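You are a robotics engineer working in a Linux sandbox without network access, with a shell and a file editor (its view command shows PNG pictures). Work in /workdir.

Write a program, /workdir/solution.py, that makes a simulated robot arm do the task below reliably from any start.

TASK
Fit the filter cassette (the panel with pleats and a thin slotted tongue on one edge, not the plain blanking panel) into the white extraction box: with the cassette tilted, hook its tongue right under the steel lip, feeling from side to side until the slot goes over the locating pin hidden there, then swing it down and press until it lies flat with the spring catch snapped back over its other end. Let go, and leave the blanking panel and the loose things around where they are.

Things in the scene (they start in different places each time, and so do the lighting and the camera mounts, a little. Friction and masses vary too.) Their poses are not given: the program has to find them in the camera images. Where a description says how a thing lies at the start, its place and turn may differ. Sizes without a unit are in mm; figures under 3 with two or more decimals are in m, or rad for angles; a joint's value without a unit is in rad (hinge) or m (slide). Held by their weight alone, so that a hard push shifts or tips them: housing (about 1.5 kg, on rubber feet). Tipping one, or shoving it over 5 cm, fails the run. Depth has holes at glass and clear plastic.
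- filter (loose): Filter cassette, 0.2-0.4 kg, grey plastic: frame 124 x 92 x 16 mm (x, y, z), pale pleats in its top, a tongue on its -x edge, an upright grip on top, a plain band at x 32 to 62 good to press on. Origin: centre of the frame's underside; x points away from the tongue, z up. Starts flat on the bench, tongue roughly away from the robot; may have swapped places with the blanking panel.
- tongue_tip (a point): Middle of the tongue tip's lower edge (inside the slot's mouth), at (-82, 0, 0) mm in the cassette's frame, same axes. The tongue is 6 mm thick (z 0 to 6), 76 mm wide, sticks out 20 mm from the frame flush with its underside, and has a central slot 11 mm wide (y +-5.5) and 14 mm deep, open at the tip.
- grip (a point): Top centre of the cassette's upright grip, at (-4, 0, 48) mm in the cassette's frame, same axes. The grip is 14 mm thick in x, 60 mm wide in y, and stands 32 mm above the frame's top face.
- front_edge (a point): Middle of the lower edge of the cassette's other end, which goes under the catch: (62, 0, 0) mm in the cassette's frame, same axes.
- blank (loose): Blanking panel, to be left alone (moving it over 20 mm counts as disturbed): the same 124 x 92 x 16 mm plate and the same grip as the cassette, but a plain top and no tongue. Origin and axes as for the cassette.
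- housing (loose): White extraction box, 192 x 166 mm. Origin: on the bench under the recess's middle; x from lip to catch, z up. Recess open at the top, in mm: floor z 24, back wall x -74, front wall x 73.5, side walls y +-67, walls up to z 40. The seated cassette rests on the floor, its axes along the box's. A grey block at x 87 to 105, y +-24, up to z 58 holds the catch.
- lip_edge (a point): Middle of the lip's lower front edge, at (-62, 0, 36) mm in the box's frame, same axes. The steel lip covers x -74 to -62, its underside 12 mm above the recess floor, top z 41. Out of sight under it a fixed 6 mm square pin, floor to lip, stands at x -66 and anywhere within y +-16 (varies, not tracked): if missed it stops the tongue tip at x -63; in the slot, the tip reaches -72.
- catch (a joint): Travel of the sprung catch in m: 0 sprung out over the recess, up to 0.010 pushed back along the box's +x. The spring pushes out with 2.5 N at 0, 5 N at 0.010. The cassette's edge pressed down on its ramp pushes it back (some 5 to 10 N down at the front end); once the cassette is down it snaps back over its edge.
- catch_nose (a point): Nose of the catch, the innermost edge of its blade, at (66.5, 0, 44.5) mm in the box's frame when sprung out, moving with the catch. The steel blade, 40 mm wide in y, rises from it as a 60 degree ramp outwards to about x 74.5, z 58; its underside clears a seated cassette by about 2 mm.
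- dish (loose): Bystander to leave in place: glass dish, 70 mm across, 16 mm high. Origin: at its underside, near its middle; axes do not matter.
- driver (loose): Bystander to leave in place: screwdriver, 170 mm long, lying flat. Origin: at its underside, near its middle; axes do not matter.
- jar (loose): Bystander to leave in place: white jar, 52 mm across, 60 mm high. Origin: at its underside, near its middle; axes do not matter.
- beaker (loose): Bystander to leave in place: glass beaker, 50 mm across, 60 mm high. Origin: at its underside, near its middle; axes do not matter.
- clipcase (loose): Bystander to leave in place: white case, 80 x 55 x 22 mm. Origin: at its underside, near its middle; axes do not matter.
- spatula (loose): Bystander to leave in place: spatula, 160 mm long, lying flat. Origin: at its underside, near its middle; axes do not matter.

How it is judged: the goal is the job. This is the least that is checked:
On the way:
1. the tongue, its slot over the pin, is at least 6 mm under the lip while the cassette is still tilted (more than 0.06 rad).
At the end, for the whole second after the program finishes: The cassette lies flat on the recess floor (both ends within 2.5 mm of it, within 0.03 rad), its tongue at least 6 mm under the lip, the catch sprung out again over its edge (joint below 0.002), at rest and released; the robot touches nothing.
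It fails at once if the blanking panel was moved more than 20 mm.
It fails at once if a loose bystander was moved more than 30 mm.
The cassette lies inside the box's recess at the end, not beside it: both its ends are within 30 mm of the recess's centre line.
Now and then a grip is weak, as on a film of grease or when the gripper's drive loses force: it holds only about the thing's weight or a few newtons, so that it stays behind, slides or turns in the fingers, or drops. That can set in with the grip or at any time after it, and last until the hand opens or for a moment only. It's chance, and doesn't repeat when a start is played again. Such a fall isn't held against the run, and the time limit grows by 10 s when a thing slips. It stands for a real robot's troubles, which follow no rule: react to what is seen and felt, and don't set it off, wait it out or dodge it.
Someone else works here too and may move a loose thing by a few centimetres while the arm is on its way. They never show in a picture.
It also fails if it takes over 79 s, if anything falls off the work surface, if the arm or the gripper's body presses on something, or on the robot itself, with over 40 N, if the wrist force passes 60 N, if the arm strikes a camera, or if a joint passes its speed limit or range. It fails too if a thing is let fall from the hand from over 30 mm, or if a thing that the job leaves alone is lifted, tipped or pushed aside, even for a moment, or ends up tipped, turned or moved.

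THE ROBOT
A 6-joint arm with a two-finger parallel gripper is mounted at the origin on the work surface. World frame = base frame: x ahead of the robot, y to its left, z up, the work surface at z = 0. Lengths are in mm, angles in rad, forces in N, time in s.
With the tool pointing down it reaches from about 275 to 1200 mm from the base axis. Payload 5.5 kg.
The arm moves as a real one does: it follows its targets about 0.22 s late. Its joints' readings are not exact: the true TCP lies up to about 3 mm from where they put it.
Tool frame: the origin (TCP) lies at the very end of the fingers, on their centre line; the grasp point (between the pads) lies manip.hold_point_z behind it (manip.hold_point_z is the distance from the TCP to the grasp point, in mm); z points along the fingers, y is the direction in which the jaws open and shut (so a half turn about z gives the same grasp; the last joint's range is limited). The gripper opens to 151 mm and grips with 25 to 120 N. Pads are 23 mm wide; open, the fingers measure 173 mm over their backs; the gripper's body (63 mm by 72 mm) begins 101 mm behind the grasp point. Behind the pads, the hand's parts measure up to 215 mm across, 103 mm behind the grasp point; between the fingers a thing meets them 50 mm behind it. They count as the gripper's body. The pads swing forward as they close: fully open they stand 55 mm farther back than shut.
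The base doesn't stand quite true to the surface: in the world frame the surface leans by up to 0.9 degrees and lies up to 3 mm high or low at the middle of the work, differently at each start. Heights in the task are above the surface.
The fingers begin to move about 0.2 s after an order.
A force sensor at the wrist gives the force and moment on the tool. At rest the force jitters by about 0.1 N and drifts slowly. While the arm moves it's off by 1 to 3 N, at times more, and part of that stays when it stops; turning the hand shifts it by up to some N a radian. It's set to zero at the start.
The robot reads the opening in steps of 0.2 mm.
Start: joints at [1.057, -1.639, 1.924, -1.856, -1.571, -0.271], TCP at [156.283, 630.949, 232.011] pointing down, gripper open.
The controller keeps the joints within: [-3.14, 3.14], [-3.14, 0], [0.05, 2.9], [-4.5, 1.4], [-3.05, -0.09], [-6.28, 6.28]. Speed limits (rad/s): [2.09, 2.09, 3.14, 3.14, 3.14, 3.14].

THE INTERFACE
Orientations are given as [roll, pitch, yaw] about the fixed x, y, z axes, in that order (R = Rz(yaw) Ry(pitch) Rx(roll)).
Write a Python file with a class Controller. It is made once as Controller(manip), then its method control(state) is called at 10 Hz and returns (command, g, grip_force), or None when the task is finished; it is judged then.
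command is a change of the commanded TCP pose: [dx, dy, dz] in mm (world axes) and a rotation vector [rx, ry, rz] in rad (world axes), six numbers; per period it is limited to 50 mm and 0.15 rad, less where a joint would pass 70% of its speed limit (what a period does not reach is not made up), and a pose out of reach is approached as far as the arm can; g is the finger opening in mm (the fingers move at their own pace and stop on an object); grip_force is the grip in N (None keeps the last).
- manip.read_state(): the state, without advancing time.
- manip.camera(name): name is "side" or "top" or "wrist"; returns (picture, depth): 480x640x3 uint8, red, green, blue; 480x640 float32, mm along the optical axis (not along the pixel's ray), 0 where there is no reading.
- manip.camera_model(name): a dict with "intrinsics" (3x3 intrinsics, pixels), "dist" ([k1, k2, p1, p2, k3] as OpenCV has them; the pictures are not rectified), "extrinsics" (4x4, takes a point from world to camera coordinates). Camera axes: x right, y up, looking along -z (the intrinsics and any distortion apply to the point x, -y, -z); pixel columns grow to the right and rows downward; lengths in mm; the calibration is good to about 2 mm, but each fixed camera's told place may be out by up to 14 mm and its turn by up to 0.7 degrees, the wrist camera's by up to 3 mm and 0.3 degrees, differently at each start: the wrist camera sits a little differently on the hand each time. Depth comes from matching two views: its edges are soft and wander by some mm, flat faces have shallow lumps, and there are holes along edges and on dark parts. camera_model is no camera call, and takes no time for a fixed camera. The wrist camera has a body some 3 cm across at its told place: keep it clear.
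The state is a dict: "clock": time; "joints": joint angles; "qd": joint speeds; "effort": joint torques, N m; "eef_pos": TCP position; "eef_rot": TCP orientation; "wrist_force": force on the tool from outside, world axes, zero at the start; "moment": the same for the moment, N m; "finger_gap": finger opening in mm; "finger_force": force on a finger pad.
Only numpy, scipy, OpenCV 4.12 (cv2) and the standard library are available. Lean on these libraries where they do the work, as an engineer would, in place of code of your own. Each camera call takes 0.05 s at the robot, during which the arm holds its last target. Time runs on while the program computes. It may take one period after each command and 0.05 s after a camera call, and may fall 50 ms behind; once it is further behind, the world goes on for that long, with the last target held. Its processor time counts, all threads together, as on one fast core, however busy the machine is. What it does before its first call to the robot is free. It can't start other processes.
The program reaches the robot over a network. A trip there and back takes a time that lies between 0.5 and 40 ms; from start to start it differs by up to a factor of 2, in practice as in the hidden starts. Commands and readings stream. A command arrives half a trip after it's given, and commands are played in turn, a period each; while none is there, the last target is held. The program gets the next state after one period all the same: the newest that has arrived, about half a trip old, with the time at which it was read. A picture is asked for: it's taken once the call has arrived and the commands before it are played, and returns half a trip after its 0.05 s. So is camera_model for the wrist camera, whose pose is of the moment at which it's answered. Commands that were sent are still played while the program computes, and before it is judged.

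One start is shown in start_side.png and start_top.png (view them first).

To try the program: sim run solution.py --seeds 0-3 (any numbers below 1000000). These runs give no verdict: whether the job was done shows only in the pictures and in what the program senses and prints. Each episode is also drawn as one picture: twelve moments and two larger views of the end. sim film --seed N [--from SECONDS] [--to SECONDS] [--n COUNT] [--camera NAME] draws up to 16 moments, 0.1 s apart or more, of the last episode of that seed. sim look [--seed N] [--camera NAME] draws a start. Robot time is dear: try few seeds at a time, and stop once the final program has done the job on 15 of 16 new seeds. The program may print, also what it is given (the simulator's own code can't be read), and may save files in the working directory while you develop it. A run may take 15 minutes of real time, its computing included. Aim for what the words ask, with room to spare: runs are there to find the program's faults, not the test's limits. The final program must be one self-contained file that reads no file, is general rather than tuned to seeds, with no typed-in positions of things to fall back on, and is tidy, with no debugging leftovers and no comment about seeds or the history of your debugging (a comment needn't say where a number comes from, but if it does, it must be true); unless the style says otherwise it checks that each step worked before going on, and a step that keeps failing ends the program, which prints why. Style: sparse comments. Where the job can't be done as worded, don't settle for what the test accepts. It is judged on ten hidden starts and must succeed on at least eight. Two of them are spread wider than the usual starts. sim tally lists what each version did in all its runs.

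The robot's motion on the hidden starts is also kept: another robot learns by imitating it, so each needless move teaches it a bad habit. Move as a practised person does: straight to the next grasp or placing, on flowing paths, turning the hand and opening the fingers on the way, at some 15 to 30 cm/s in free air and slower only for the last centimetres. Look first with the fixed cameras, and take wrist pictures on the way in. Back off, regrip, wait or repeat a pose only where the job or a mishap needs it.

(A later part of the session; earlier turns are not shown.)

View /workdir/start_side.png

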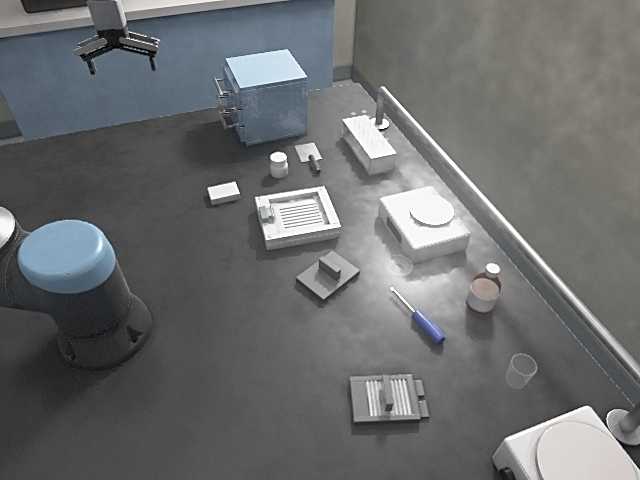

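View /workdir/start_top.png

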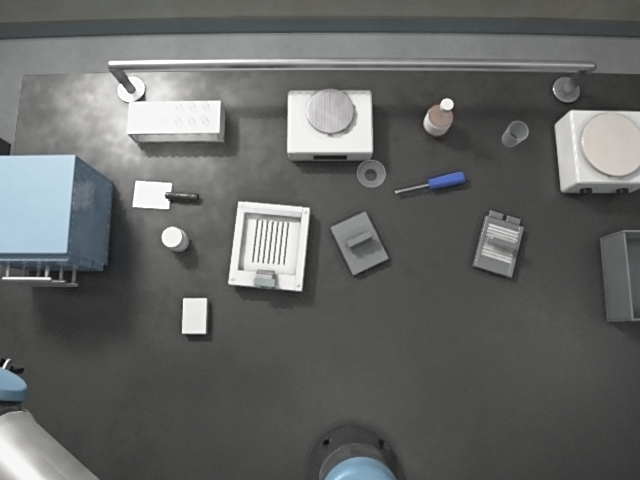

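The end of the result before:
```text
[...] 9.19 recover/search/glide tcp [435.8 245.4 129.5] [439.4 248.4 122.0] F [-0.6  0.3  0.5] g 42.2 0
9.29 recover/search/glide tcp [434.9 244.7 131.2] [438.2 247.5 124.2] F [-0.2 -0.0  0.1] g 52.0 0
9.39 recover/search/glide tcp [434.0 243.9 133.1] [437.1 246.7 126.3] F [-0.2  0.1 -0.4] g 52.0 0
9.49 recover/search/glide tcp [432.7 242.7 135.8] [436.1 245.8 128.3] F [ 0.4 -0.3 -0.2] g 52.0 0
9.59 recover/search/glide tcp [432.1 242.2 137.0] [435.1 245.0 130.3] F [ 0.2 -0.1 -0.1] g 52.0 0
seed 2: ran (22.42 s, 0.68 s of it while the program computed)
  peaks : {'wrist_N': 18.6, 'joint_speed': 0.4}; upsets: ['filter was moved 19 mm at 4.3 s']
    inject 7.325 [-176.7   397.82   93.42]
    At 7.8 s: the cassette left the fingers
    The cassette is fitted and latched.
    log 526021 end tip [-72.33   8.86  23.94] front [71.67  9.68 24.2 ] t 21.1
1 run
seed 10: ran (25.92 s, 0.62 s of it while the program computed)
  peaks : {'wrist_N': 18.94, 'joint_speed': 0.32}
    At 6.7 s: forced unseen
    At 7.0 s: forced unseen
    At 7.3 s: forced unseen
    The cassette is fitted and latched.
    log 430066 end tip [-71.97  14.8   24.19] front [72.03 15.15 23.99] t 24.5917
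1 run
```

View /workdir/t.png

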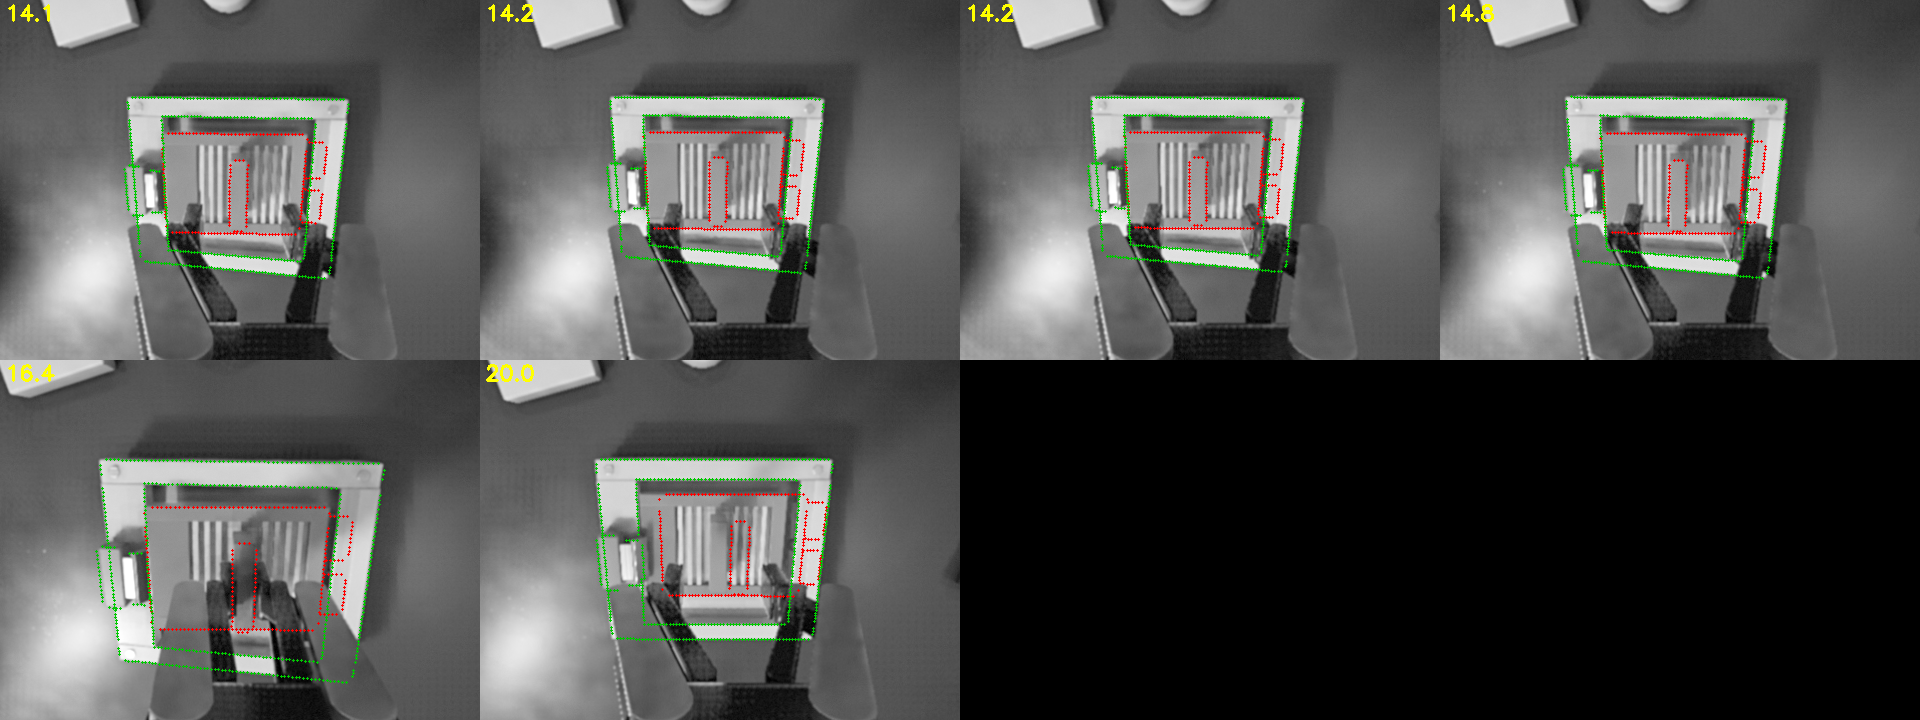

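```bash
cd /workdir; sed -n 1,365p solution.py
```

```bash
cd /workdir; sed -n '366,$p' solution.py
```

```text
"""Fit the filter cassette into the extraction box. Units: mm, rad, N, s."""
from collections import namedtuple

import cv2
import numpy as np
from scipy import ndimage
from scipy.spatial.transform import Rotation

cv2.setNumThreads(1)
inv, norm = np.linalg.inv, np.linalg.norm


def pose(position=(0, 0, 0), rotvec=(0, 0, 0)):
    T = np.eye(4)
    T[:3, :3] = Rotation.from_rotvec(rotvec).as_matrix()
    T[:3, 3] = position
    return T


def apply(T, points):
    return np.asarray(points) @ T[:3, :3].T + T[:3, 3]


def turn_between(A, B):
    return Rotation.from_matrix(B[:3, :3] @ A[:3, :3].T).as_rotvec()


def yaw_of(T):
    return np.arctan2(T[1, 0], T[0, 0])


def on_slope(position, slope, yaw):
    """Pose on a plane of the given (dz/dx, dz/dy), its x axis heading along yaw."""
    heading = np.array([np.cos(yaw), np.sin(yaw)])
    x, z = np.r_[heading, heading @ slope], np.r_[-slope, 1]
    axes = np.column_stack([x, np.cross(z, x), z])
    T = pose(position)
    T[:3, :3] = axes / norm(axes, axis=0)
    return T


def upright(T):
    return pose((*T[:2, 3], 0), (0, 0, yaw_of(T)))


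def ease(u):
    u = np.clip(u, 0, 1)
    return u * u * (3 - 2 * u)


class Shape:
    """A thing as seen from above: blocks (x0, x1, y0, y1, top), sampled on faces and edges."""

    def __init__(self, blocks, spacing, uneven=()):
        self.blocks = np.array([*blocks, *uneven], float)
        self.radius = np.hypot(abs(self.blocks[:, :2]).max(), abs(self.blocks[:, 2:4]).max())
        faces, edges = [], []
        for x0, x1, y0, y1, z in blocks:
            xs, ys = (np.linspace(a + 5, b - 5, int((b - a - 10) / spacing) + 2)
                      for a, b in ((x0, x1), (y0, y1)))
            faces += [(x, y, z) for x in xs for y in ys]
            edges += [(x, y, z, n, 0, 0) for x, n in ((x0, -1), (x1, 1))
                      for y in np.arange(y0 + 4, y1 - 3, 3)]
            edges += [(x, y, z, 0, n, 0) for y, n in ((y0, -1), (y1, 1))
                      for x in np.arange(x0 + 4, x1 - 3, 3)]
        faces, edges = np.array(faces), np.array(edges)
        self.faces = faces[self.height(*faces.T[:2], grow=4) <= faces[:, 2] + 1]
        drops = self.height(*(edges[:, :2] + 2 * edges[:, 3:5]).T) < edges[:, 2] - 4
        self.edges, self.normals = edges[drops, :3], edges[drops, 3:]

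    def height(self, x, y, grow=0):
        z = np.zeros(np.shape(x), np.float32)
        for x0, x1, y0, y1, top in self.blocks + grow * np.array([-1, 1, -1, 1, 0]):
            z[(x >= x0) & (x <= x1) & (y >= y0) & (y <= y1) & (z < top)] = top
        return z


CASSETTE = Shape([(-62, 62, -46, -36, 16), (-62, 62, 36, 46, 16), (-62, -50, -36, 36, 16),
                  (32, 62, -36, 36, 16), (-11, 3, -30, 30, 48),
                  (-82, -62, -38, -5.5, 6), (-82, -62, 5.5, 38, 6)], 4,
                 uneven=[(-50, 32, -36, 36, 13.5)])
BOX = Shape([(-62, 73.5, -67, 67, 24), (-87, -62, -67, 67, 41), (73.5, 105, -67, 67, 40),
             (-87, 105, -83, -67, 40), (-87, 105, 67, 83, 40),
             (87, 105, -24, 24, 58), (68, 87, -20, 20, 57)], 9)
GRIP_TOP = np.array([-4, 0, 48])


class Fit(namedtuple("Fit", "pose faces edges")):
    @property
    def good(self):
        return self.faces > 0.25 and self.edges > 0.3

    def score(self):
        return self.faces + self.edges


class View:
    """One rectified colour and depth picture, and where it was taken from."""

    def __init__(self, picture, depth, model, camera_pose, tool=None, finger_gap=None):
        self.K = np.asarray(model["intrinsics"])
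        self.camera = camera_pose @ np.diag([1, -1, -1, 1])
        self.tool, self.finger_gap = tool, finger_gap
        known = (depth > 0).astype(np.float32)
        weight = cv2.blur(known, (3, 3))
        filled = cv2.blur(depth, (3, 3)) / np.where(weight > 0.05, weight, np.nan)
        maps = cv2.initUndistortRectifyMap(self.K, np.asarray(model["dist"]), None, self.K,
                                           depth.shape[::-1], cv2.CV_32FC1)
        self.depth = cv2.remap(np.where(depth > 0, depth, filled), *maps, cv2.INTER_LINEAR,
                               borderValue=np.nan)
        self.grey = cv2.remap(cv2.cvtColor(picture, cv2.COLOR_RGB2GRAY), *maps, cv2.INTER_LINEAR)

    def sample(self, image, points):
        q = apply(inv(self.camera), points) @ self.K.T
        return ndimage.map_coordinates(image, [q[..., 1] / q[..., 2], q[..., 0] / q[..., 2]],
                                       output=float, order=1, cval=np.nan)

    def seen(self, T, points):
        """The surface met by the lines of sight through the points, all in frame T."""
        to_camera = inv(self.camera) @ T
        q = apply(to_camera, points)
        scale = self.sample(self.depth, apply(T, points)) / q[..., 2]
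        return apply(inv(to_camera), q * scale[..., None])

    def cloud(self):
        """World points, without the hand and the smear along deep edges."""
        stride = 1 if self.tool is None else 2
        spread = cv2.morphologyEx(np.nan_to_num(self.depth), cv2.MORPH_GRADIENT, np.ones((3, 3)))
        v, u = np.multiply(np.nonzero(((spread < 25) & (self.depth > 0))[::stride, ::stride]), stride)
        rays = np.column_stack([u, v, np.ones(len(u))]) @ inv(self.K).T
        points = apply(self.camera, rays * self.depth[v, u, None])
        if self.tool is not None:
            points = points[apply(inv(self.tool), points)[:, 2] > 5]
        return points


def fit_bench(points):
    """The bench as (a, b, c) of z = a x + b y + c."""
    points = points[abs(points[:, 2]) < 45][::15]
    A, z = np.column_stack([points[:, :2], np.ones(len(points))]), points[:, 2]
    plane = np.array([0, 0, np.median(z)])
    for tolerance in (20, 10, 6, 4, 3):
        near = abs(A @ plane - z) < tolerance
        plane = np.linalg.lstsq(A[near], z[near], rcond=None)[0]
    return plane


def refine(view, shape, T, reaches=(9, 6, 6)):
    """Fit a shape's top faces and edges to the depth; also gives the share of each that agrees."""
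    up = np.tile([0., 0, 1], (len(shape.faces), 1))
    model, normals = np.vstack([shape.faces, shape.edges]), np.vstack([up, shape.normals])
    rows = np.arange(len(shape.edges))
    for reach in reaches:
        s = np.linspace(-reach, reach, 25)
        across = view.seen(T, shape.edges[:, None] + s[:, None] * shape.normals[:, None])
        z = across[..., 2] - shape.edges[:, 2:]
        top, foot = z[:, :2].mean(1), z[:, -2:].mean(1)
        above = z - (top + foot)[:, None] / 2
        i = np.maximum((above < 0).argmax(1), 1)
        u = above[rows, i - 1] / np.maximum(above[rows, i - 1] - above[rows, i], 1e-6)
        middle = across[rows, i - 1] + u[:, None] * (across[rows, i] - across[rows, i - 1])
        offset = s[i - 1] + u * (s[1] - s[0])
        # A wall that faces the camera is met below its rim, but no lower than its foot.
        parallax = np.minimum(((middle - shape.edges) * shape.normals).sum(1) - offset, 0)
        offset += parallax * shape.edges[:, 2] / (shape.edges[:, 2] - np.minimum(middle[:, 2], 0))
        offset[~((abs(top) < reach * 0.6) & (top - foot > 3.5))] = np.nan
        rise = view.seen(T, shape.faces)[:, 2] - shape.faces[:, 2]
        error = np.r_[rise, offset]
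        valid = abs(error) < reach + 2
        J = np.hstack([normals, np.cross(model, normals) / 50])[valid]
        delta = np.zeros(6)
        for scale in (6, 3, 1.5, 0.8, 0.8):
            W = J.T / (1 + ((error[valid] - J @ delta) / scale) ** 2)
            delta = np.linalg.solve(W @ J + 0.3 * np.eye(6), W @ error[valid])
        T = T @ pose(delta[:3], delta[3:] / 50)
    tolerance = max(2, norm(T[:3, 3] - view.camera[:3, 3]) / 300)
    valid[valid] = abs(error[valid] - J @ delta) < tolerance
    return Fit(T, valid[:len(up)].mean(), valid[len(up):].mean())


class HeightMap:
    """Heights above the bench on a grid, for coarse searches by template."""

    def __init__(self, points, centre, half_size, cell):
        self.bench, self.cell = fit_bench(points), cell
        self.corner = np.asarray(centre[:2]) - half_size
        size = (np.broadcast_to(half_size, 2) * 2 / cell).astype(int)
        z = points[:, 2] - points[:, :2] @ self.bench[:2] - self.bench[2]
        ij = np.round((points[:, :2] - self.corner) / cell).astype(int)
        inside = ((ij >= 0) & (ij < size)).all(1)
        index = np.ravel_multi_index(ij[inside].T, size)
        count = np.bincount(index, minlength=size.prod()).reshape(size)
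        total = np.bincount(index, np.clip(z[inside], -5, 150), size.prod()).reshape(size)
        distance, nearest = ndimage.distance_transform_edt(count == 0, return_indices=True)
        self.z = (total / np.maximum(count, 1))[tuple(nearest)].astype(np.float32)
        self.known = (distance <= 1).astype(np.float32)

    def grid(self, radius, yaw):
        n = int(radius / self.cell) + 1
        X, Y = np.mgrid[-n:n + 1, -n:n + 1] * self.cell
        return X * np.cos(yaw) + Y * np.sin(yaw), Y * np.cos(yaw) - X * np.sin(yaw)

    @staticmethod
    def correlate(image, kernel):
        return cv2.filter2D(image, -1, kernel.astype(np.float32), borderType=cv2.BORDER_REPLICATE)

    def point(self, i, j, height=0):
        xy = self.corner + self.cell * np.array([i, j])
        return np.r_[xy, self.bench @ np.r_[xy, 1] + height]

    def find_box(self, yaws):
        """The pose at which most cells lie at the height of the bench, floor, rim and catch."""
        levels = {0: 1, 24: 1, 40: 2, 58: 4}
        layers = {level: self.known * (abs(self.z - level) < 6) for level in levels}
        votes = []
        for yaw in yaws:
            x, y = self.grid(BOX.radius + 10, yaw)
            z, mask = BOX.height(x, y), BOX.height(x, y, grow=10) > 0
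            votes.append(sum(weight * self.correlate(layers[level], mask & (abs(z - level) < 6))
                             for level, weight in levels.items()))
        k, i, j = np.unravel_index(np.argmax(votes), np.shape(votes))
        return on_slope(self.point(i, j), self.bench[:2], yaws[k])

    def find_panels(self, yaws, count):
        """Poses of the likeliest upright grips on a plate, which may be raised or tilted."""
        costs, planes = [], []
        for yaw in yaws:
            x, y = self.grid(56, yaw)
            mask = (abs(x) < 36) & (abs(y) < 42)
            t = CASSETTE.height(x + GRIP_TOP[0], y) - GRIP_TOP[2]
            t = ndimage.gaussian_filter(t, 2.5 / self.cell)
            level = t[mask].mean()
            t = (t - level) * mask
            cost = self.correlate(self.z ** 2, mask) - 2 * self.correlate(self.z, t) + (t * t).sum()
            plane = []
            for basis in (x * mask, y * mask, 1. * mask):
                plane.append(self.correlate(self.z, basis) / (basis ** 2).sum())
                cost -= plane[-1] ** 2 * (basis ** 2).sum()
            plane[2] -= level
            costs.append(cost / mask.sum())
            planes.append(plane)
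        best, cost = np.argmin(costs, 0), np.min(costs, 0)
        for _ in range(count):
            i, j = np.unravel_index(cost.argmin(), cost.shape)
            cv2.circle(cost, (int(j), int(i)), int(30 / self.cell), 1e9, -1)
            yaw, (a, b, height) = yaws[best[i, j]], (p[i, j] for p in planes[best[i, j]])
            slope = pose(rotvec=(0, 0, yaw))[:2, :2] @ (a, b) + self.bench[:2]
            yield on_slope(self.point(i, j, height), slope, yaw) @ pose(-GRIP_TOP)


def pleatedness(view, T):
    """How striped and pale a panel's top is where the pleats would be."""
    x, y = np.mgrid[-52:58, -30:31:4]
    points = np.stack([x, y, np.full(x.shape, 16)], -1)
    grey = np.log(np.nan_to_num(view.sample(view.grey, apply(T, points))) + 5)
    ripple = ndimage.uniform_filter1d(grey - ndimage.gaussian_filter1d(grey, 3, axis=0), 3, axis=1)
    visible = (abs(view.seen(T, points)[..., 2] - 16) < 6) & (abs(x - GRIP_TOP[0]) > 17)
    pleats, band = visible & (x < 30), visible & (x > 35)
    if not pleats.any():
        return 0.0
    paleness = np.percentile(grey[pleats], 90) - np.percentile(grey[band], 70) if band.any() else 0
    return abs(ripple[pleats]).mean() + 0.15 * max(paleness, 0)


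def find_cassette(view, heights, yaws, count, turns=(0, np.pi)):
    """Pose of the most pleated panel among the likeliest grips, or None."""
    best, found = 0.04, None
    for guess in heights.find_panels(yaws, count):
        fits = [refine(view, CASSETTE, guess @ pose(GRIP_TOP, (0, 0, turn)) @ pose(-GRIP_TOP),
                       (14, 9, 6, 6)) for turn in turns]
        fit = max(fits, key=Fit.score)
        pleats = pleatedness(view, fit.pose)
        if fit.good and pleats > best:
            best, found = pleats, fit.pose
    return found


PERIOD = 0.1
EXPOSURE = 0.05
SPEED, ACCELERATION, TURN_RATE = 290, 600, 1.0
OPEN, GRIP_FORCE = 52, 80
WORK_CENTRE, WORK_HALF_SIZE = np.array([530, 0]), np.array([330, 600])
ALL_YAWS = np.arange(36) * np.pi / 18
AWAY_YAWS = ALL_YAWS[9:27]
UP = np.array([0., 0, 1])
CARRY_HEIGHT, INNER_RADIUS = 130, 330
ATTEMPTS = 9

# The tool in the cassette's frame, the jaws across the grip's thickness.
GRASP = pose((-4, 0, 22), np.pi * np.array([1, -1, 0]) / np.sqrt(2))
TIP, FRONT = np.array([-82, 0, 0]), np.array([62, 0, 0])

# Places of the tongue's tip in the box's frame.
TILT = 0.29
FLOOR_Z, SLIDE_Z = 24, 25.4
CLEAR_X, PIN_X, HOOKED_X, SEATED_X = -56, -63 + 6 * np.sin(TILT), -71.3, -72.3
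SEARCH_Y = 18.5
HOVER = (-52, 0, 49)
REST_TILTS = (-72, -65.5, -50), (0.18, 0.24, 0.265)  # by the tip's x, lying on the catch

LEAN_FORCE, GRASP_STIFFNESS = 3.5, 2.2


class Mishap(Exception):
    """A step went wrong and may be tried again."""


class Failure(Exception):
    """The job cannot go on."""


def plan(start, goal, vias, velocity, speed_out, top_speed, turning):
    """Poses, one a period, along a polyline with rounded corners."""
    corners = np.array([start[:3, 3], *vias, goal[:3, 3]])
    marks = np.r_[0, np.cumsum(norm(np.diff(corners, axis=0), axis=1) + 1e-3)]
    u = np.linspace(0, 1, 200)
    path = np.column_stack([np.interp(u * marks[-1], marks, axis) for axis in corners.T])
    radius = norm(path[:, :2], axis=1, keepdims=True)
    path[:, :2] *= np.maximum(1, min(INNER_RADIUS, *radius[[0, -1], 0]) / radius)
    n = int(np.clip(len(u) * 70 / marks[-1], 1, 40))
    path = np.pad(path, ((n, n), (0, 0)), "reflect", reflect_type="odd")
    path = ndimage.uniform_filter1d(path, 2 * n + 1, axis=0)[n:-n]
    turn = turn_between(start, goal)
    share = ease((u - turning[0]) / (turning[1] - turning[0]))
    steps = np.maximum(norm(np.diff(path, axis=0), axis=1),
                       np.diff(share) * norm(turn) * top_speed / TURN_RATE) + 1e-6
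    s = np.r_[0, np.cumsum(steps)]
    speed_in = max(0, velocity @ (path[1] - path[0]) / steps[0])
    v = np.sqrt(np.minimum(speed_in ** 2 + 2 * ACCELERATION * s,
                           speed_out ** 2 + ACCELERATION * (s[-1] - s))).clip(max=top_speed)
    t = np.r_[0, np.cumsum(2 * steps / (v[1:] + v[:-1]))]
    ticks = np.linspace(0, t[-1], max(2, round(t[-1] / PERIOD) + 1))[1:]
    rows = np.column_stack([np.interp(ticks, t, column) for column in (*path.T, share)])
    return [pose(row[:3], row[3] * turn) @ pose(-start[:3, 3]) @ start for row in rows]


def tool_pose(state):
    return pose(state["eef_pos"], Rotation.from_euler("xyz", state["eef_rot"]).as_rotvec())


def mismatch(A, B):
    """The farthest that a corner of a cassette-sized plate moves between two poses."""
    corners = [(x, y, 0) for x in (-82, 62) for y in (-46, 46)]
    return norm(apply(A, corners) - apply(B, corners), axis=1).max()


def excess(value, limit):
    return value - np.clip(value, -limit, limit)


class Controller:
    def __init__(self, manip):
        self.manip = manip
        self.job = self.run()
        self.opening, self.velocity = OPEN, np.zeros(3)
        self.box = self.cassette = None
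        self.held = None  # the cassette in the tool's frame while gripped
        self.held_gap = None  # the finger opening when it was last seen there
        self.grasp, self.slips = GRASP.copy(), 0

    def control(self, state):
        self.state = state
        try:
            return next(self.job, None)
        except Failure as why:
```

```text
            print(f"Giving up: {why}")
            return None

    # Moving and feeling

    def step(self, target):
        shift, turn = target[:3, 3] - self.target[:3, 3], turn_between(self.target, target)
        command = np.r_[shift, turn] / max(1, norm(shift) / 40, norm(turn) / 0.14)
        position = self.target[:3, 3]
        self.target = pose(position + command[:3], command[3:]) @ pose(-position) @ self.target
        self.velocity = command[:3] / PERIOD
        yield command, self.opening, GRIP_FORCE
        if self.held is not None:
            if self.state["finger_gap"] < 3:
                self.held = None
                raise Mishap("the cassette left the fingers")
            self.cassette = tool_pose(self.state) @ self.held

    def glide(self, goal, vias=(), speed=SPEED, speed_out=0, turning=(0, 0.9), guard=20, look=False):
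        """Move to the goal, stopping on contact. May give a wrist view from just before the end."""
        before, view = self.state["wrist_force"], None
        targets = plan(self.target, goal, vias, self.velocity, speed_out, speed, turning)
        for target in targets:
            if look and target is targets[-1]:
                view = self.look()
            yield from self.step(target)
            force = self.state["wrist_force"]
            if min(norm(force), norm(force - before)) > guard:
                raise Mishap("met something on the way")
            self.feel_grip()
        return view

    def feel_grip(self):
        """The fingers give a little when the grip slides between them."""
        if self.held is not None and self.held_gap is not None:
            if abs(self.state["finger_gap"] - self.held_gap) > 0.9:
                raise Mishap("the cassette slid in the fingers")

    def brake(self):
        """The arm lags its target, so a descent is stopped by aiming above the hand."""
        here = tool_pose(self.state)
        lag = here[2, 3] - self.target[2, 3]
        if lag > 3 and not (self.held is not None and self.in_slot()):
            yield from self.step(pose((lag + min(lag, 12)) * UP) @ self.target)
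        elif norm(self.state["wrist_force"]) > 12:
            yield from self.step(here)
        for _ in range(3 if self.held is not None else 0):
            yield from self.step(self.target)

    def wrench(self):
        """Force and moment at the wrist, in the box's axes."""
        return np.array([self.state["wrist_force"], 1000 * self.state["moment"]]) @ self.box[:3, :3]

    def bearing(self, wrench):
        """How far to the side of the slot the tongue's tip is being pushed on."""
        force, moment = wrench @ (inv(self.box) @ self.target @ inv(GRASP))[:3, :3]
        sideways = -force[0] * moment[0] / min(moment[1], -1)
        return ((TIP[0] - GRASP[0, 3]) * sideways - moment[2]) / max(force[0], 1)

    def placing(self, tip, tilt=TILT):
        """The tool pose that puts the tongue's tip at a place in the box's frame."""
        return self.box @ pose(tip, (0, -tilt, 0)) @ pose(-TIP) @ inv(self.held)

    def in_box(self, point):
        return apply(inv(self.box) @ self.cassette, point)

    def tilt(self):
        return np.arcsin((inv(self.box) @ self.cassette)[2, 0])

    def in_recess(self):
        (x, y, z), front = self.in_box(TIP), self.in_box(FRONT)
        return -78 < x < -48 and abs(y) < 22 and z < FLOOR_Z + 7 and abs(front[1] - y) < 25

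    def in_slot(self):
        return self.in_recess() and self.in_box(TIP)[0] < PIN_X - 5

    def hooked(self):
        return self.in_recess() and self.in_box(TIP)[0] < HOOKED_X + 2

    def firm(self):
        """Whether the grasp is still good enough to work with."""
        return (self.slips < 2 and mismatch(self.held, inv(GRASP)) < 14
                and self.state["finger_force"] > GRIP_FORCE / 2)

    # Looking

    def look(self):
        """A wrist view, placed where the hand was when the exposure began."""
        before = self.manip.read_state()
        picture, depth = self.manip.camera("wrist")
        after = self.manip.read_state()
        A, B = tool_pose(before), tool_pose(after)
        u = 1 - EXPOSURE / max(after["clock"] - before["clock"], EXPOSURE)
        tool = pose(rotvec=u * turn_between(A, B)) @ A
        tool[:3, 3] = (1 - u) * A[:3, 3] + u * B[:3, 3]
        return View(picture, depth, self.wrist_model, tool @ self.wrist_mount, tool,
                    before["finger_gap"])

    def overview(self):
        model = self.manip.camera_model("top")
        view = View(*self.manip.camera("top"), model, inv(model["extrinsics"]))
        points = view.cloud()
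        points = points[(abs(points[:, :2] - WORK_CENTRE) < WORK_HALF_SIZE).all(1)]
        return view, HeightMap(points, WORK_CENTRE, WORK_HALF_SIZE, 4)

    def survey(self):
        for _ in range(3):
            view, heights = self.overview()
            box = refine(view, BOX, heights.find_box(ALL_YAWS), (14, 9, 9))
            cassette = find_cassette(view, heights, AWAY_YAWS, 3, turns=(0,))
            if box.good and cassette is not None:
                self.box, self.cassette = upright(box.pose), upright(cassette)
                return
        raise Failure("cannot find the box and the cassette")

    def see_cassette(self, view):
        """Find the free cassette near where it should be, or else farther out."""
        points, centre = view.cloud(), self.cassette[:3, 3]
        for half_size, yaws, count in ((85, [yaw_of(self.cassette)], 1), (190, AWAY_YAWS, 4)):
            found = find_cassette(view, HeightMap(points, centre, half_size, 3), yaws, count)
            if found is not None:
                self.cassette = found
                return True
        return False

    def see_box(self, view, ignore=0):
        """Update the box's pose; gives how far it was from where it should be."""
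        fit = refine(view, BOX, self.box)
        if fit.edges < 0.45 or mismatch(fit.pose, self.box) > 4:
            heights = HeightMap(view.cloud(), self.box[:3, 3], 200, 5)
            guess = heights.find_box(yaw_of(self.box) + np.linspace(-0.36, 0.36, 7))
            fit = max(fit, refine(view, BOX, guess, (14, 9, 6, 6)), key=Fit.score)
        if not fit.good:
            raise Mishap("cannot make out the box")
        moved = mismatch(fit.pose, self.box)
        if moved > ignore:
            self.box = fit.pose
        return moved

    def see_held(self, view):
        """Measure the cassette in the hand; tells whether it has slipped since the last look."""
        fit = refine(view, CASSETTE, view.tool @ self.held)
        if fit.edges < 0.45 or mismatch(fit.pose, view.tool @ self.held) > 6:
            guesses = [view.tool @ pose((0, 0, down), (0, roll, 0)) @ inv(GRASP)
                       for down in (0, 14) for roll in (-0.35, 0, 0.35)]
            fit = max(fit, *(refine(view, CASSETTE, T, (16, 12, 9, 6)) for T in guesses), key=Fit.score)
        if not fit.good:
            self.slips += 1
            raise Mishap("cannot make out the cassette in the hand")
        held, self.cassette = inv(view.tool) @ fit.pose, fit.pose
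        slipped = self.held_gap is not None and mismatch(held, self.held) > 3
        if self.held_gap is None:
            # The jaws centre the grip, which shows the camera's error across them.
            self.grasp[0, 3] = np.clip(inv(held)[0, 3], GRASP[0, 3] - 4, GRASP[0, 3] + 4)
        if self.held_gap is None or mismatch(held, self.held) > 1.5:
            self.held = held
        self.held_gap = view.finger_gap
        self.slips += slipped
        return slipped

    def see_both(self, view, ignore=0):
        """Tells whether the held cassette and the box are both where they were thought to be."""
        slipped = self.see_held(view)
        return self.see_box(view, ignore) < 6 and not slipped

    def latched(self, view):
        """Whether the cassette is seen flat and hooked, with the catch's nose out over it."""
        self.see_box(view)
        fit = refine(view, CASSETTE, self.cassette)
        if not fit.good:
            return False
        self.cassette = fit.pose
        x, y = np.mgrid[60:80:0.5, -14:15:4]
        seen = view.seen(self.box, np.stack([x, y, np.full(x.shape, 45)], -1))
        nose = x[np.argmax(np.median(np.nan_to_num(seen[..., 2]), axis=1) > 44.5), 0]
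        flat = max(self.in_box(TIP)[2], self.in_box(FRONT)[2]) < FLOOR_Z + 2
        return flat and self.hooked() and 62 < nose < 68.5

    # The job

    def approach(self):
        """Come down over the cassette, checking its place twice on the way in."""
        above = (self.cassette @ GRASP)[:3, 3] + 145 * UP
        vias = [above] if norm((above - self.target[:3, 3])[:2]) > 150 else []
        for height, tolerance in ((85, 45), (36, 8))[0 if vias else 1:]:
            for _ in range(3):
                expected = self.cassette
                view = yield from self.glide(expected @ pose(height * UP) @ self.grasp, vias,
                                             speed_out=70, look=True)
                vias = []
                if not self.see_cassette(view):
                    raise Mishap("the cassette is not where it was")
                if mismatch(expected, self.cassette) < tolerance:
                    break

    def grip(self):
        yield from self.glide(self.cassette @ self.grasp, speed=80, guard=12)
        self.opening = 0
        for _ in range(12):
            yield from self.step(self.target)
            if self.state["finger_gap"] < 13:
                break
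        if not 3 < self.state["finger_gap"] < 18:
            raise Mishap("the fingers missed the grip")
        self.held, self.held_gap, self.slips = inv(self.grasp), None, 0
        if self.in_recess():
            # Closing pushes the pads forward: ease off before measuring the hold.
            eased = self.target @ pose(-1.2 * UP)
            self.see_both((yield from self.glide(eased, speed=2.5, guard=45, look=True)))

    def let_go(self):
        self.held, self.opening = None, OPEN
        for _ in range(10):
            yield from self.step(self.target)
            if self.state["finger_gap"] > 17:
                return
        raise Failure("the fingers do not open")

    def carry(self):
        """Bring the cassette, tilted, down into the recess with its tongue short of the lip."""
        start, goal = self.target[:3, 3], self.placing(HOVER)
        way = (goal[:3, 3] - start)[:2]
        level = np.clip(start[2] + 70, CARRY_HEIGHT, CARRY_HEIGHT + 30)
        vias = []
        if self.held_gap is None or norm(way) > 70:
            x, y, z = self.in_box(TIP)
            if -80 < x < -50 and abs(y) < 67 and z < 36:
                start = start + self.box[:3, :3] @ (-48 - x, 0, 3)
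                vias.append(start)
            goal[:3, 3] = np.r_[goal[:2, 3] - way * min(0.5, 40 / (norm(way) + 1)), level]
            view = yield from self.glide(goal, [*vias, np.r_[start[:2], level]], speed_out=170,
                                         turning=(0.15, 1), look=True)
            self.see_both(view)
            vias = [np.r_[self.placing(HOVER)[:2, 3], level - 8]]
        for _ in range(3):
            view = yield from self.glide(self.placing(HOVER), vias, 170, speed_out=30, look=True)
            vias = []
            if self.see_both(view):
                break
        view = yield from self.glide(self.placing((CLEAR_X, 0, SLIDE_Z + 1)), speed=32, guard=4,
                                     look=True)
        if not self.see_both(view):
            raise Mishap("the cassette or the box shifted on the way down")

    def regrip(self):
        """Rest the cassette on the recess's floor and the catch, and take a fresh hold."""
        x, y, _ = self.in_box(TIP)
        rest = min(np.interp(x, *REST_TILTS), self.tilt())
        yield from self.glide(self.placing((x, y, FLOOR_Z), rest), speed=40, guard=30)
        yield from self.let_go()
        view = yield from self.glide(self.cassette @ pose(30 * UP) @ self.grasp, speed=100, look=True)
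        fit = refine(view, CASSETTE, self.cassette, (12, 9, 6, 6))
        if fit.edges < 0.45:
            raise Mishap("the cassette moved when let go")
        self.cassette = fit.pose
        yield from self.grip()

    def put_down(self):
        """Lower a cassette whose place in the hand is unknown until it touches, and let go."""
        hanging = self.state["wrist_force"][2]
        while self.state["wrist_force"][2] < min(hanging + 3, 3) and self.target[2, 3] > 25:
            yield from self.step(pose(-1.5 * UP) @ self.target)
        yield from self.step(tool_pose(self.state))
        yield from self.let_go()

    def hook(self):
        """Lean the tongue on the pin, slide it along until the slot takes the pin, push it home."""
        x, y, _ = self.in_box(TIP)
        tip = np.array([max(x, HOOKED_X) if self.in_slot() else PIN_X + 4,
                        np.clip(y, -SEARCH_Y, SEARCH_Y), SLIDE_Z])
        yield from self.glide(self.placing(tip), speed=30, guard=15)
        for _ in range(5):
            if mismatch(tool_pose(self.state), self.target) < 3:
                break
            yield from self.step(self.target)
        free, pin_places = [self.wrench()], []
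        direction = reversals = 0
        for tick in range(1, 150):
            x, y, _ = self.in_box(TIP)
            wrench = self.wrench() - np.mean(free[-5:], axis=0)
            push, side, lift = wrench[0]
            if x > PIN_X + 0.7 and push < 1 and not pin_places:
                free.append(self.wrench())
            tip[2] += 0.05 * excess(lift, 1.5)
            if x + max(push, 0) / GRASP_STIFFNESS < PIN_X - 2.5:
                if x < HOOKED_X + 2.5:
                    return tip
                tip[0] = max(HOOKED_X, tip[0] - np.clip(0.3 * (5 - push), -0.5, 1.5))
                tip[1] += 0.1 * excess(side, 0.7)
            elif push < 1:
                tip[0] -= 1.1 if direction else 0.55
            else:
                tip[0] -= 0.05 * (LEAN_FORCE - push)
                if push > 2:
                    pin_places.append(y + self.bearing(wrench))
                if len(pin_places) >= 3:
                    ahead = np.median(pin_places) - y
                    if not direction:
                        direction = 1 if ahead > 0 else -1
                    elif direction * tip[1] >= SEARCH_Y or (direction * ahead < -5 and not reversals):
                        direction, reversals = -direction, reversals + 1
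                tip[1] = np.clip(tip[1] + 0.9 * direction, -SEARCH_Y, SEARCH_Y)
            if reversals > 2 or norm(wrench[0]) > 15:
                break
            yield from self.step(self.placing(tip))
            self.feel_grip()
            if tick >= 36 and tick % 12 == 0 and not self.see_both(self.look(), ignore=1.5):
                raise Mishap("the cassette or the box shifted while feeling for the pin")
        self.slips += 1
        raise Mishap("the slot did not find the pin")

    def swing(self, tip, tilt):
        """Turn the cassette down about its tongue, past the catch, and press it on the floor."""
        zero = self.wrench()[0]
        settle = np.array([SEATED_X, tip[1], FLOOR_Z]) - tip
        for u in ease(np.linspace(0, 1, 18)[1:]):
            force = self.wrench()[0] - zero
            if norm(force) > 28:
                raise Mishap("the cassette jams on its way down")
            tip[1] += 0.05 * excess(force[1], 1.5)
            yield from self.step(self.placing(tip + u * settle, tilt * (1 - u)))
        for depth in np.arange(0.2, 4, 0.2):
            if self.wrench()[0, 2] - zero[2] > 7:
                break
            yield from self.step(self.placing(tip + settle - depth * UP, -0.003 * depth))

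    def withdraw(self):
        yield from self.let_go()
        view = yield from self.glide(self.target @ pose(-80 * UP), speed=200, look=True)
        if not (self.latched(view) or self.latched(self.look())):
            raise Mishap("the cassette is not latched")

    def search(self):
        """Find the cassette again, from above its last place or else from higher up."""
        self.opening = OPEN
        clear = self.state["finger_gap"] > 45 and self.target[2, 3] > self.cassette[2, 3] + 80
        if clear and self.see_cassette(self.look()):
            return
        last = upright(self.cassette)
        for offset in ((0, 10, 115), (0, 70, 210), None):
            if offset is None:
                found = find_cassette(*self.overview(), AWAY_YAWS, 4)
                if found is None:
                    break
                last, offset = pose((*found[:2, 3], 0), (0, 0, yaw_of(last))), (0, 10, 115)
            x, y, z = self.target[:3, 3]
            vias = [(x, y, 110)] if z < 100 else []
            if self.see_cassette((yield from self.glide(last @ pose(offset) @ GRASP, vias, look=True))):
                return
        raise Failure("cannot find the cassette lying grip up")

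    def recover(self):
        yield from self.brake()
        if self.held is not None and self.slips > 2:
            yield from self.put_down()
        if self.held is None:
            yield from self.search()
        else:
            self.see_both(self.look())

    def attempt(self):
        if self.held is None:
            yield from self.approach()
            yield from self.grip()
        if not self.in_recess():
            yield from self.carry()
        if not self.firm():
            yield from self.regrip()
        if self.hooked():
            yield from self.swing(self.in_box(TIP), self.tilt())
        else:
            yield from self.swing((yield from self.hook()), TILT)
        yield from self.withdraw()

    def run(self):
        self.target = tool_pose(self.state)
        self.wrist_model = self.manip.camera_model("wrist")
        self.wrist_mount = inv(self.target) @ inv(self.wrist_model["extrinsics"])
        self.survey()
        for number in range(ATTEMPTS):
            try:
                if number:
                    yield from self.recover()
                yield from self.attempt()
                print("The cassette is fitted and latched.")
                return
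            except Mishap as why:
                print(f"At {self.state['clock']:.1f} s: {why}")
        raise Failure(f"no success in {ATTEMPTS} attempts, for the reasons above")
```

```bash
cd /workdir; python3 - <<'E'
s=open('solution.py').read()
def rep(a,b):
    global s
    assert s.count(a)==1,(a,s.count(a));s=s.replace(a,b)
rep('''                if x < HOOKED_X + 2.5:
                    return tip
''','''                if x < HOOKED_X + 2.5:
                    if self.see_both(self.look(), ignore=1.5) and self.in_slot():
                        return tip
                    raise Mishap("the tongue is not seen under the lip")
''')
rep("norm(force) > 28","norm(force) > 16")
rep("62 < nose < 68.5","62 < nose < 69")
rep("        rest = min(np.interp(x, *REST_TILTS), self.tilt())\n","        rest = min(np.interp(x, *REST_TILTS), self.tilt())\n        self.held_gap = None\n")
rep("count, turns=(0, np.pi)):","count, turns=(0, np.pi), least_pleats=0.04):")
rep("best, found = 0.04, None","best, found = least_pleats, None")
rep("3, turns=(0,))","3, turns=(0,), least_pleats=0.025)")
rep("CASSETTE = Shape(","# Frame, grip and tongue; the pleats are too uneven to fit to.\nCASSETTE = Shape(")
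rep("BOX = Shape(","# Floor, lip, walls and catch.\nBOX = Shape(")
rep("# Places of the tongue's tip in the box's frame.\nTILT = 0.29\n","TILT = 0.29\n\n# Places of the tongue's tip in the box's frame.\n")
rep("np.array([62, 0, 0])\n\nTILT","np.array([62, 0, 0])\nTILT")
rep("= 3.5, 2.2\n","= 3.5, 2.2  # N, N/mm\n")
rep('''        v, u = np.multiply(np.nonzero(((spread < 25) & (self.depth > 0))[::stride, ::stride]), stride)
''','''        sound = (spread < 25) & (self.depth > 0)
        v, u = np.multiply(np.nonzero(sound[::stride, ::stride]), stride)
''')
rep("turning=(0, 0.9), guard=20, look=False):","turning=(0, 0.9), guard=20,\n              look=False):")
rep('''            fit = max(fit, *(refine(view, CASSETTE, T, (16, 12, 9, 6)) for T in guesses), key=Fit.score)
''','''            fits = [refine(view, CASSETTE, T, (16, 12, 9, 6)) for T in guesses]
            fit = max(fit, *fits, key=Fit.score)
''')
rep('''        view = yield from self.glide(self.cassette @ pose(30 * UP) @ self.grasp, speed=100, look=True)
''','''        above = self.cassette @ pose(30 * UP) @ self.grasp
        view = yield from self.glide(above, speed=100, look=True)
''')
a=s.index("    def search(self)");b=s.index("    def recover(self)")
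s=s[:a]+'''    def look_from(self, place):
        x, y, z = self.target[:3, 3]
        view = yield from self.glide(place @ GRASP, [(x, y, 110)] if z < 100 else [], look=True)
        return self.see_cassette(view)

    def search(self):
        """Find the cassette again: from here, above its last place, or with the top camera."""
        self.opening = OPEN
        clear = self.state["finger_gap"] > 45 and self.target[2, 3] > self.cassette[2, 3] + 80
        if clear and self.see_cassette(self.look()):
            return
        for offset in ((0, 10, 115), (0, 70, 210)):
            if (yield from self.look_from(upright(self.cassette) @ pose(offset))):
                return
        found = find_cassette(*self.overview(), AWAY_YAWS, 4, turns=(0,))
        if found is None or not (yield from self.look_from(upright(found) @ pose(115 * UP))):
            raise Failure("cannot find the cassette lying grip up")

'''+s[b:]
open('solution.py','w').write(s)
E
awk 'length>100' solution.py; sim run solution.py --seeds 100-107 | grep -v printed: | sed 's/(forces smoothed.*limit)//' | tee f1.txt
cat > mont.py <<'E'
import re,sys,cv2,numpy as np
ims=[]
for n,p in re.findall(r'seed (\d+) drawn, picture: (\S+)',open(sys.argv[1]).read()):
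    im=cv2.resize(cv2.imread(p)[770:1000,170:460],None,fx=1.6,fy=1.6,interpolation=2);cv2.putText(im,n,(5,22),0,.8,(0,255,255),2);ims.append(im)
ims+=[ims[0]*0]*(-len(ims)%4)
cv2.imwrite('t.png',np.vstack([np.hstack(ims[i:i+4]) for i in range(0,len(ims),4)]))
E
python3 mont.py f1.txt
```

View /workdir/t.png

```text
                    elif direction * tip[1] >= SEARCH_Y or (direction * ahead < -5 and not reversals):
seed 100: ran (18.24 s, 0.69 s of it while the program computed)
  peaks : {'wrist_N': 20.71, 'joint_speed': 0.44}
    The cassette is fitted and latched.
seed 101: ran (17.96 s, 0.66 s of it while the program computed)
  peaks : {'wrist_N': 19.45, 'joint_speed': 0.42}
    The cassette is fitted and latched.
seed 102: ran (19.16 s, 0.62 s of it while the program computed)
  peaks : {'wrist_N': 17.68, 'joint_speed': 0.41}; upsets: ['filter was moved 26 mm at 3.9 s']
    The cassette is fitted and latched.
seed 103: ran (17.74 s, 0.67 s of it while the program computed)
  peaks : {'wrist_N': 16.38, 'joint_speed': 0.33}; upsets: ['filter was moved 18 mm at 3.9 s']
    The cassette is fitted and latched.
seed 104: ran (17.02 s, 0.62 s of it while the program computed)
  peaks : {'wrist_N': 17.67, 'joint_speed': 0.31}
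    The cassette is fitted and latched.
seed 105: ran (17.72 s, 0.57 s of it while the program computed)
  peaks : {'wrist_N': 16.15, 'joint_speed': 0.36}; upsets: ['filter was moved 29 mm at 4.3 s']
    The cassette is fitted and latched.
seed 106: ran (17.52 s, 0.68 s of it while the program computed)
  peaks : {'wrist_N': 21.18, 'joint_speed': 0.34}
    The cassette is fitted and latched.
seed 107: ran (16.76 s, 0.62 s of it while the program computed)
  peaks : {'wrist_N': 19.61, 'joint_speed': 0.44}
    The cassette is fitted and latched.
seed 100 drawn, picture: /workdir/pics/film_37_100.png
seed 101 drawn, picture: /workdir/pics/film_37_101.png
seed 102 drawn, picture: /workdir/pics/film_37_102.png
seed 103 drawn, picture: /workdir/pics/film_37_103.png
seed 104 drawn, picture: /workdir/pics/film_37_104.png
seed 105 drawn, picture: /workdir/pics/film_37_105.png
seed 106 drawn, picture: /workdir/pics/film_37_106.png
seed 107 drawn, picture: /workdir/pics/film_37_107.png
8 run
```

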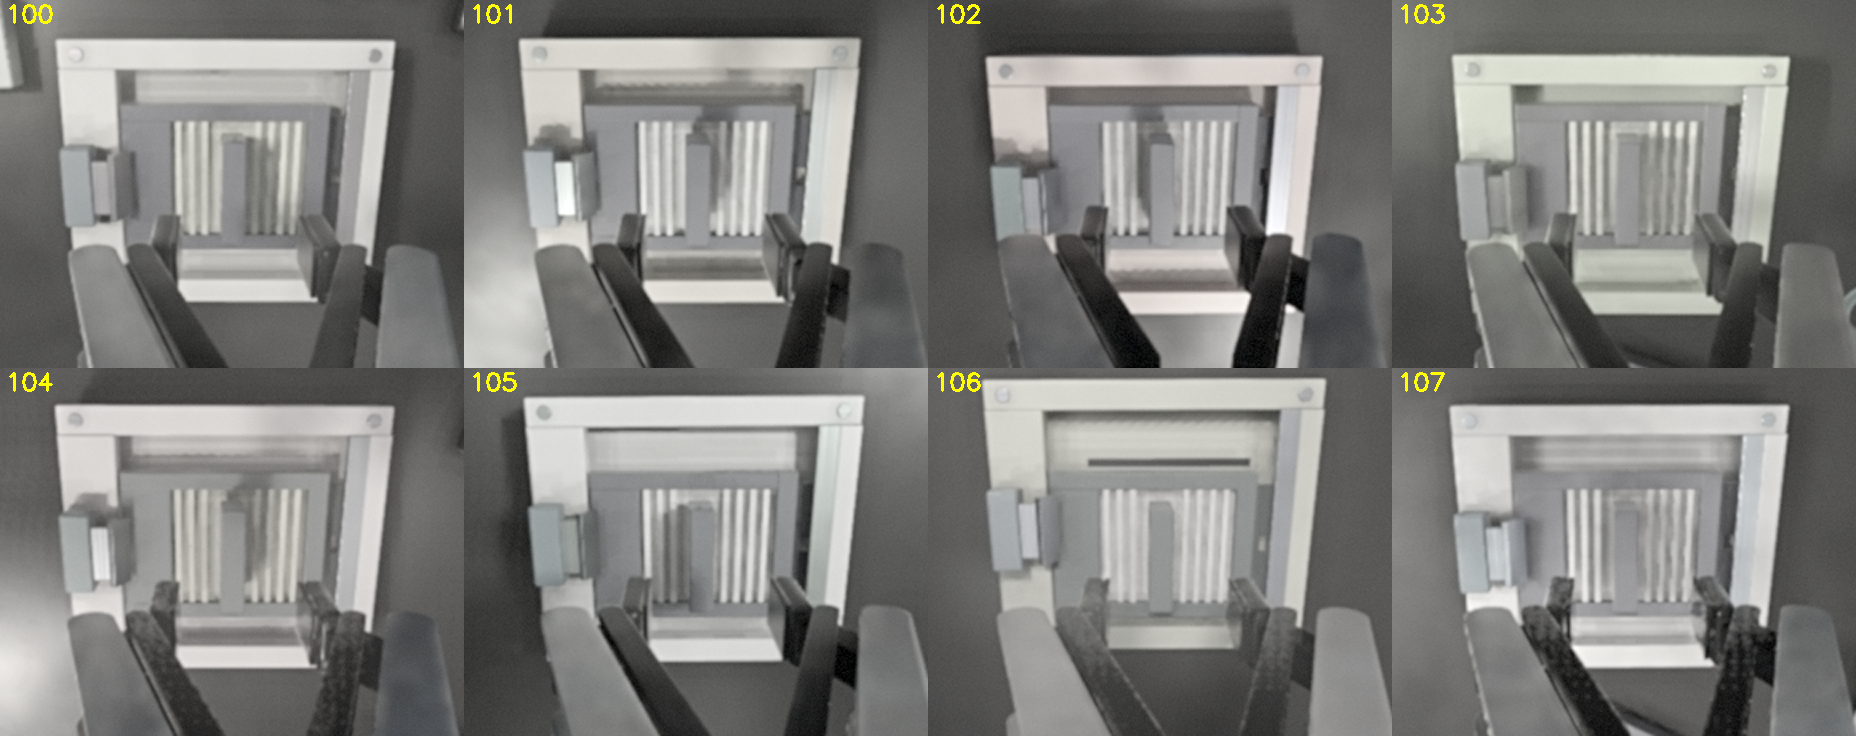

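```bash
cd /workdir; sim run solution.py --seeds 108-115 | grep -v printed: | sed 's/(forces smoothed.*limit)//' | tee f2.txt | grep -v drawn; python3 mont.py f2.txt; sim tally
```

View /workdir/t.png

```text
seed 108: ran (18.33 s, 0.64 s of it while the program computed)
  peaks : {'wrist_N': 21.91, 'joint_speed': 0.45}; upsets: ['filter was moved 27 mm at 3.9 s']
    The cassette is fitted and latched.
seed 109: ran (16.82 s, 0.62 s of it while the program computed)
  peaks : {'wrist_N': 17.94, 'joint_speed': 0.32}
    The cassette is fitted and latched.
seed 110: ran (19.4 s, 0.63 s of it while the program computed)
  peaks : {'wrist_N': 20.24, 'joint_speed': 0.37}
    The cassette is fitted and latched.
seed 111: ran (16.5 s, 0.64 s of it while the program computed)
  peaks : {'wrist_N': 19.33, 'joint_speed': 0.32}
    The cassette is fitted and latched.
seed 112: ran (17.16 s, 0.6 s of it while the program computed)
  peaks : {'wrist_N': 18.76, 'joint_speed': 0.36}
    The cassette is fitted and latched.
seed 113: ran (18.24 s, 0.59 s of it while the program computed)
  peaks : {'wrist_N': 21.95, 'joint_speed': 0.41}
    The cassette is fitted and latched.
seed 114: ran (17.71 s, 0.66 s of it while the program computed)
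  peaks : {'wrist_N': 23.31, 'joint_speed': 0.34}
    At 7.1 s: the cassette slid in the fingers
    The cassette is fitted and latched.
seed 115: ran (17.36 s, 0.68 s of it while the program computed)
  peaks : {'wrist_N': 19.23, 'joint_speed': 0.44}
    The cassette is fitted and latched.
8 run
versions 1-4: 10 runs
version 5, dbg.py: 4 runs, on seeds 2-5; peak wrist force 23 N, highest fall 0 mm, largest shift of a thing to be left alone 0 mm
version 6, dbg.py: 6 runs, on seeds 6-11; peak wrist force 21 N, highest fall 18 mm, largest shift of a thing to be left alone 0 mm
version 7, dbg.py: 1 runs, on seeds 4; peak wrist force 16 N, highest fall 37 mm, largest shift of a thing to be left alone 29 mm
version 8, dbg.py: 1 runs, on seeds 5; peak wrist force 22 N, highest fall 34 mm, largest shift of a thing to be left alone 0 mm
version 9, dbg.py: 1 runs, on seeds 6; peak wrist force 62 N, highest fall 17 mm, largest shift of a thing to be left alone 0 mm
version 10, dbg.py: 1 runs, on seeds 7; peak wrist force 18 N, highest fall 0 mm, largest shift of a thing to be left alone 0 mm
version 11, dbg.py: 1 runs, on seeds 6; peak wrist force 20 N, highest fall 16 mm, largest shift of a thing to be left alone 0 mm
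version 12, dbg.py: 1 runs, on seeds 8; peak wrist force 21 N, highest fall 3 mm, largest shift of a thing to be left alone 0 mm
version 13, dbg.py: 1 runs, on seeds 8; peak wrist force 21 N, highest fall 1 mm, largest shift of a thing to be left alone 0 mm
version 14, dbg.py: 1 runs, on seeds 2; peak wrist force 19 N, highest fall 70 mm, largest shift of a thing to be left alone 2 mm
version 15, dbg.py: 1 runs, on seeds 10; peak wrist force 19 N, highest fall 9 mm, largest shift of a thing to be left alone 0 mm
version 16, solution.py as it stands: 16 runs, on seeds 100-115; peak wrist force 23 N, highest fall 0 mm, largest shift of a thing to be left alone 0 mm
```

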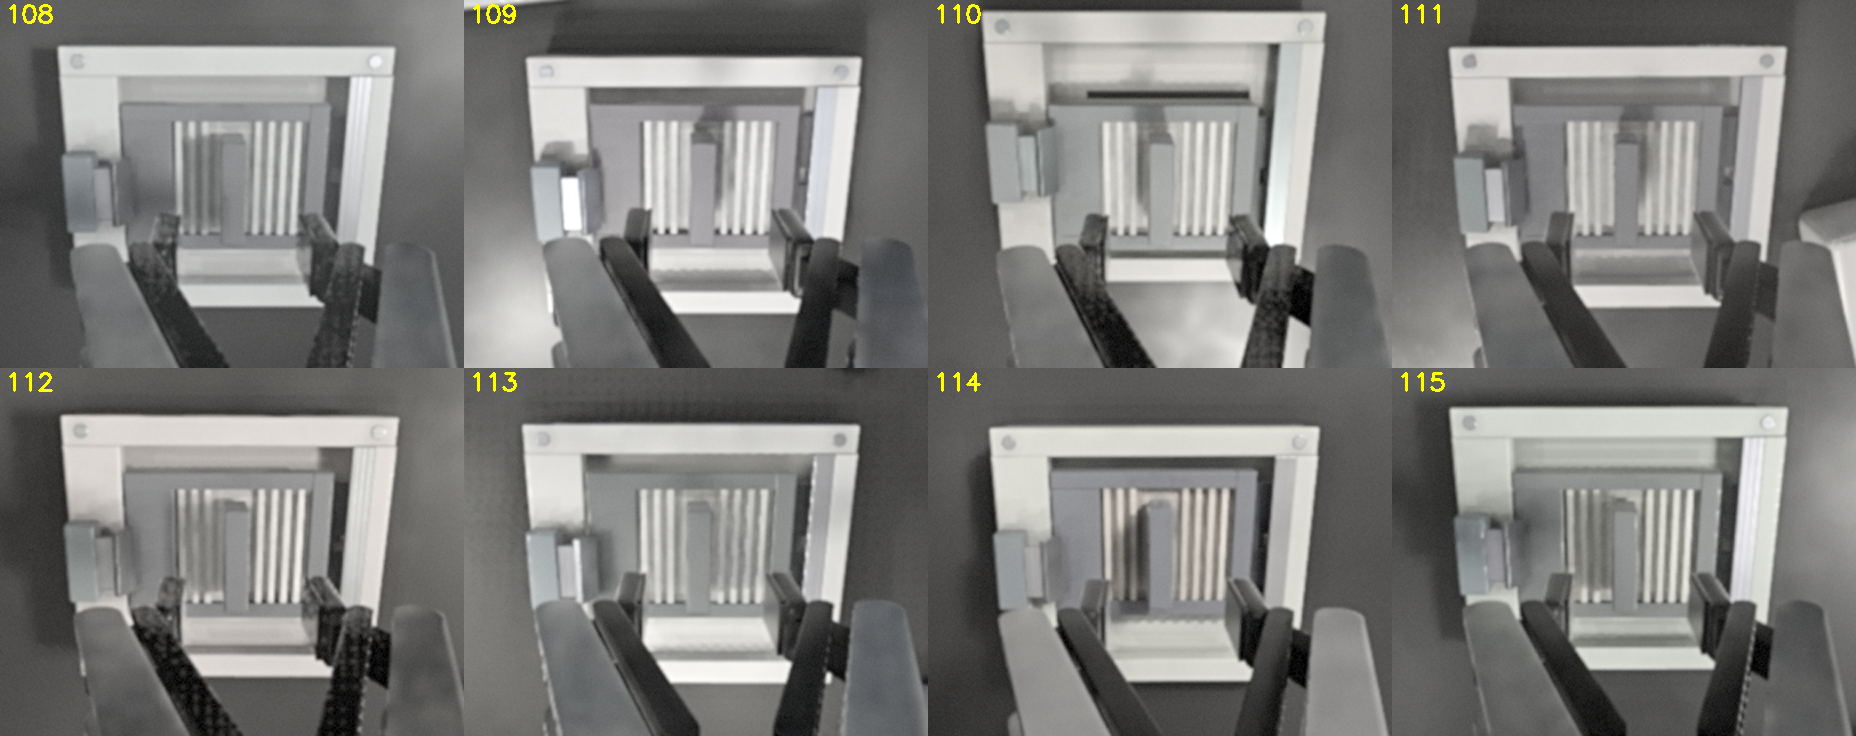

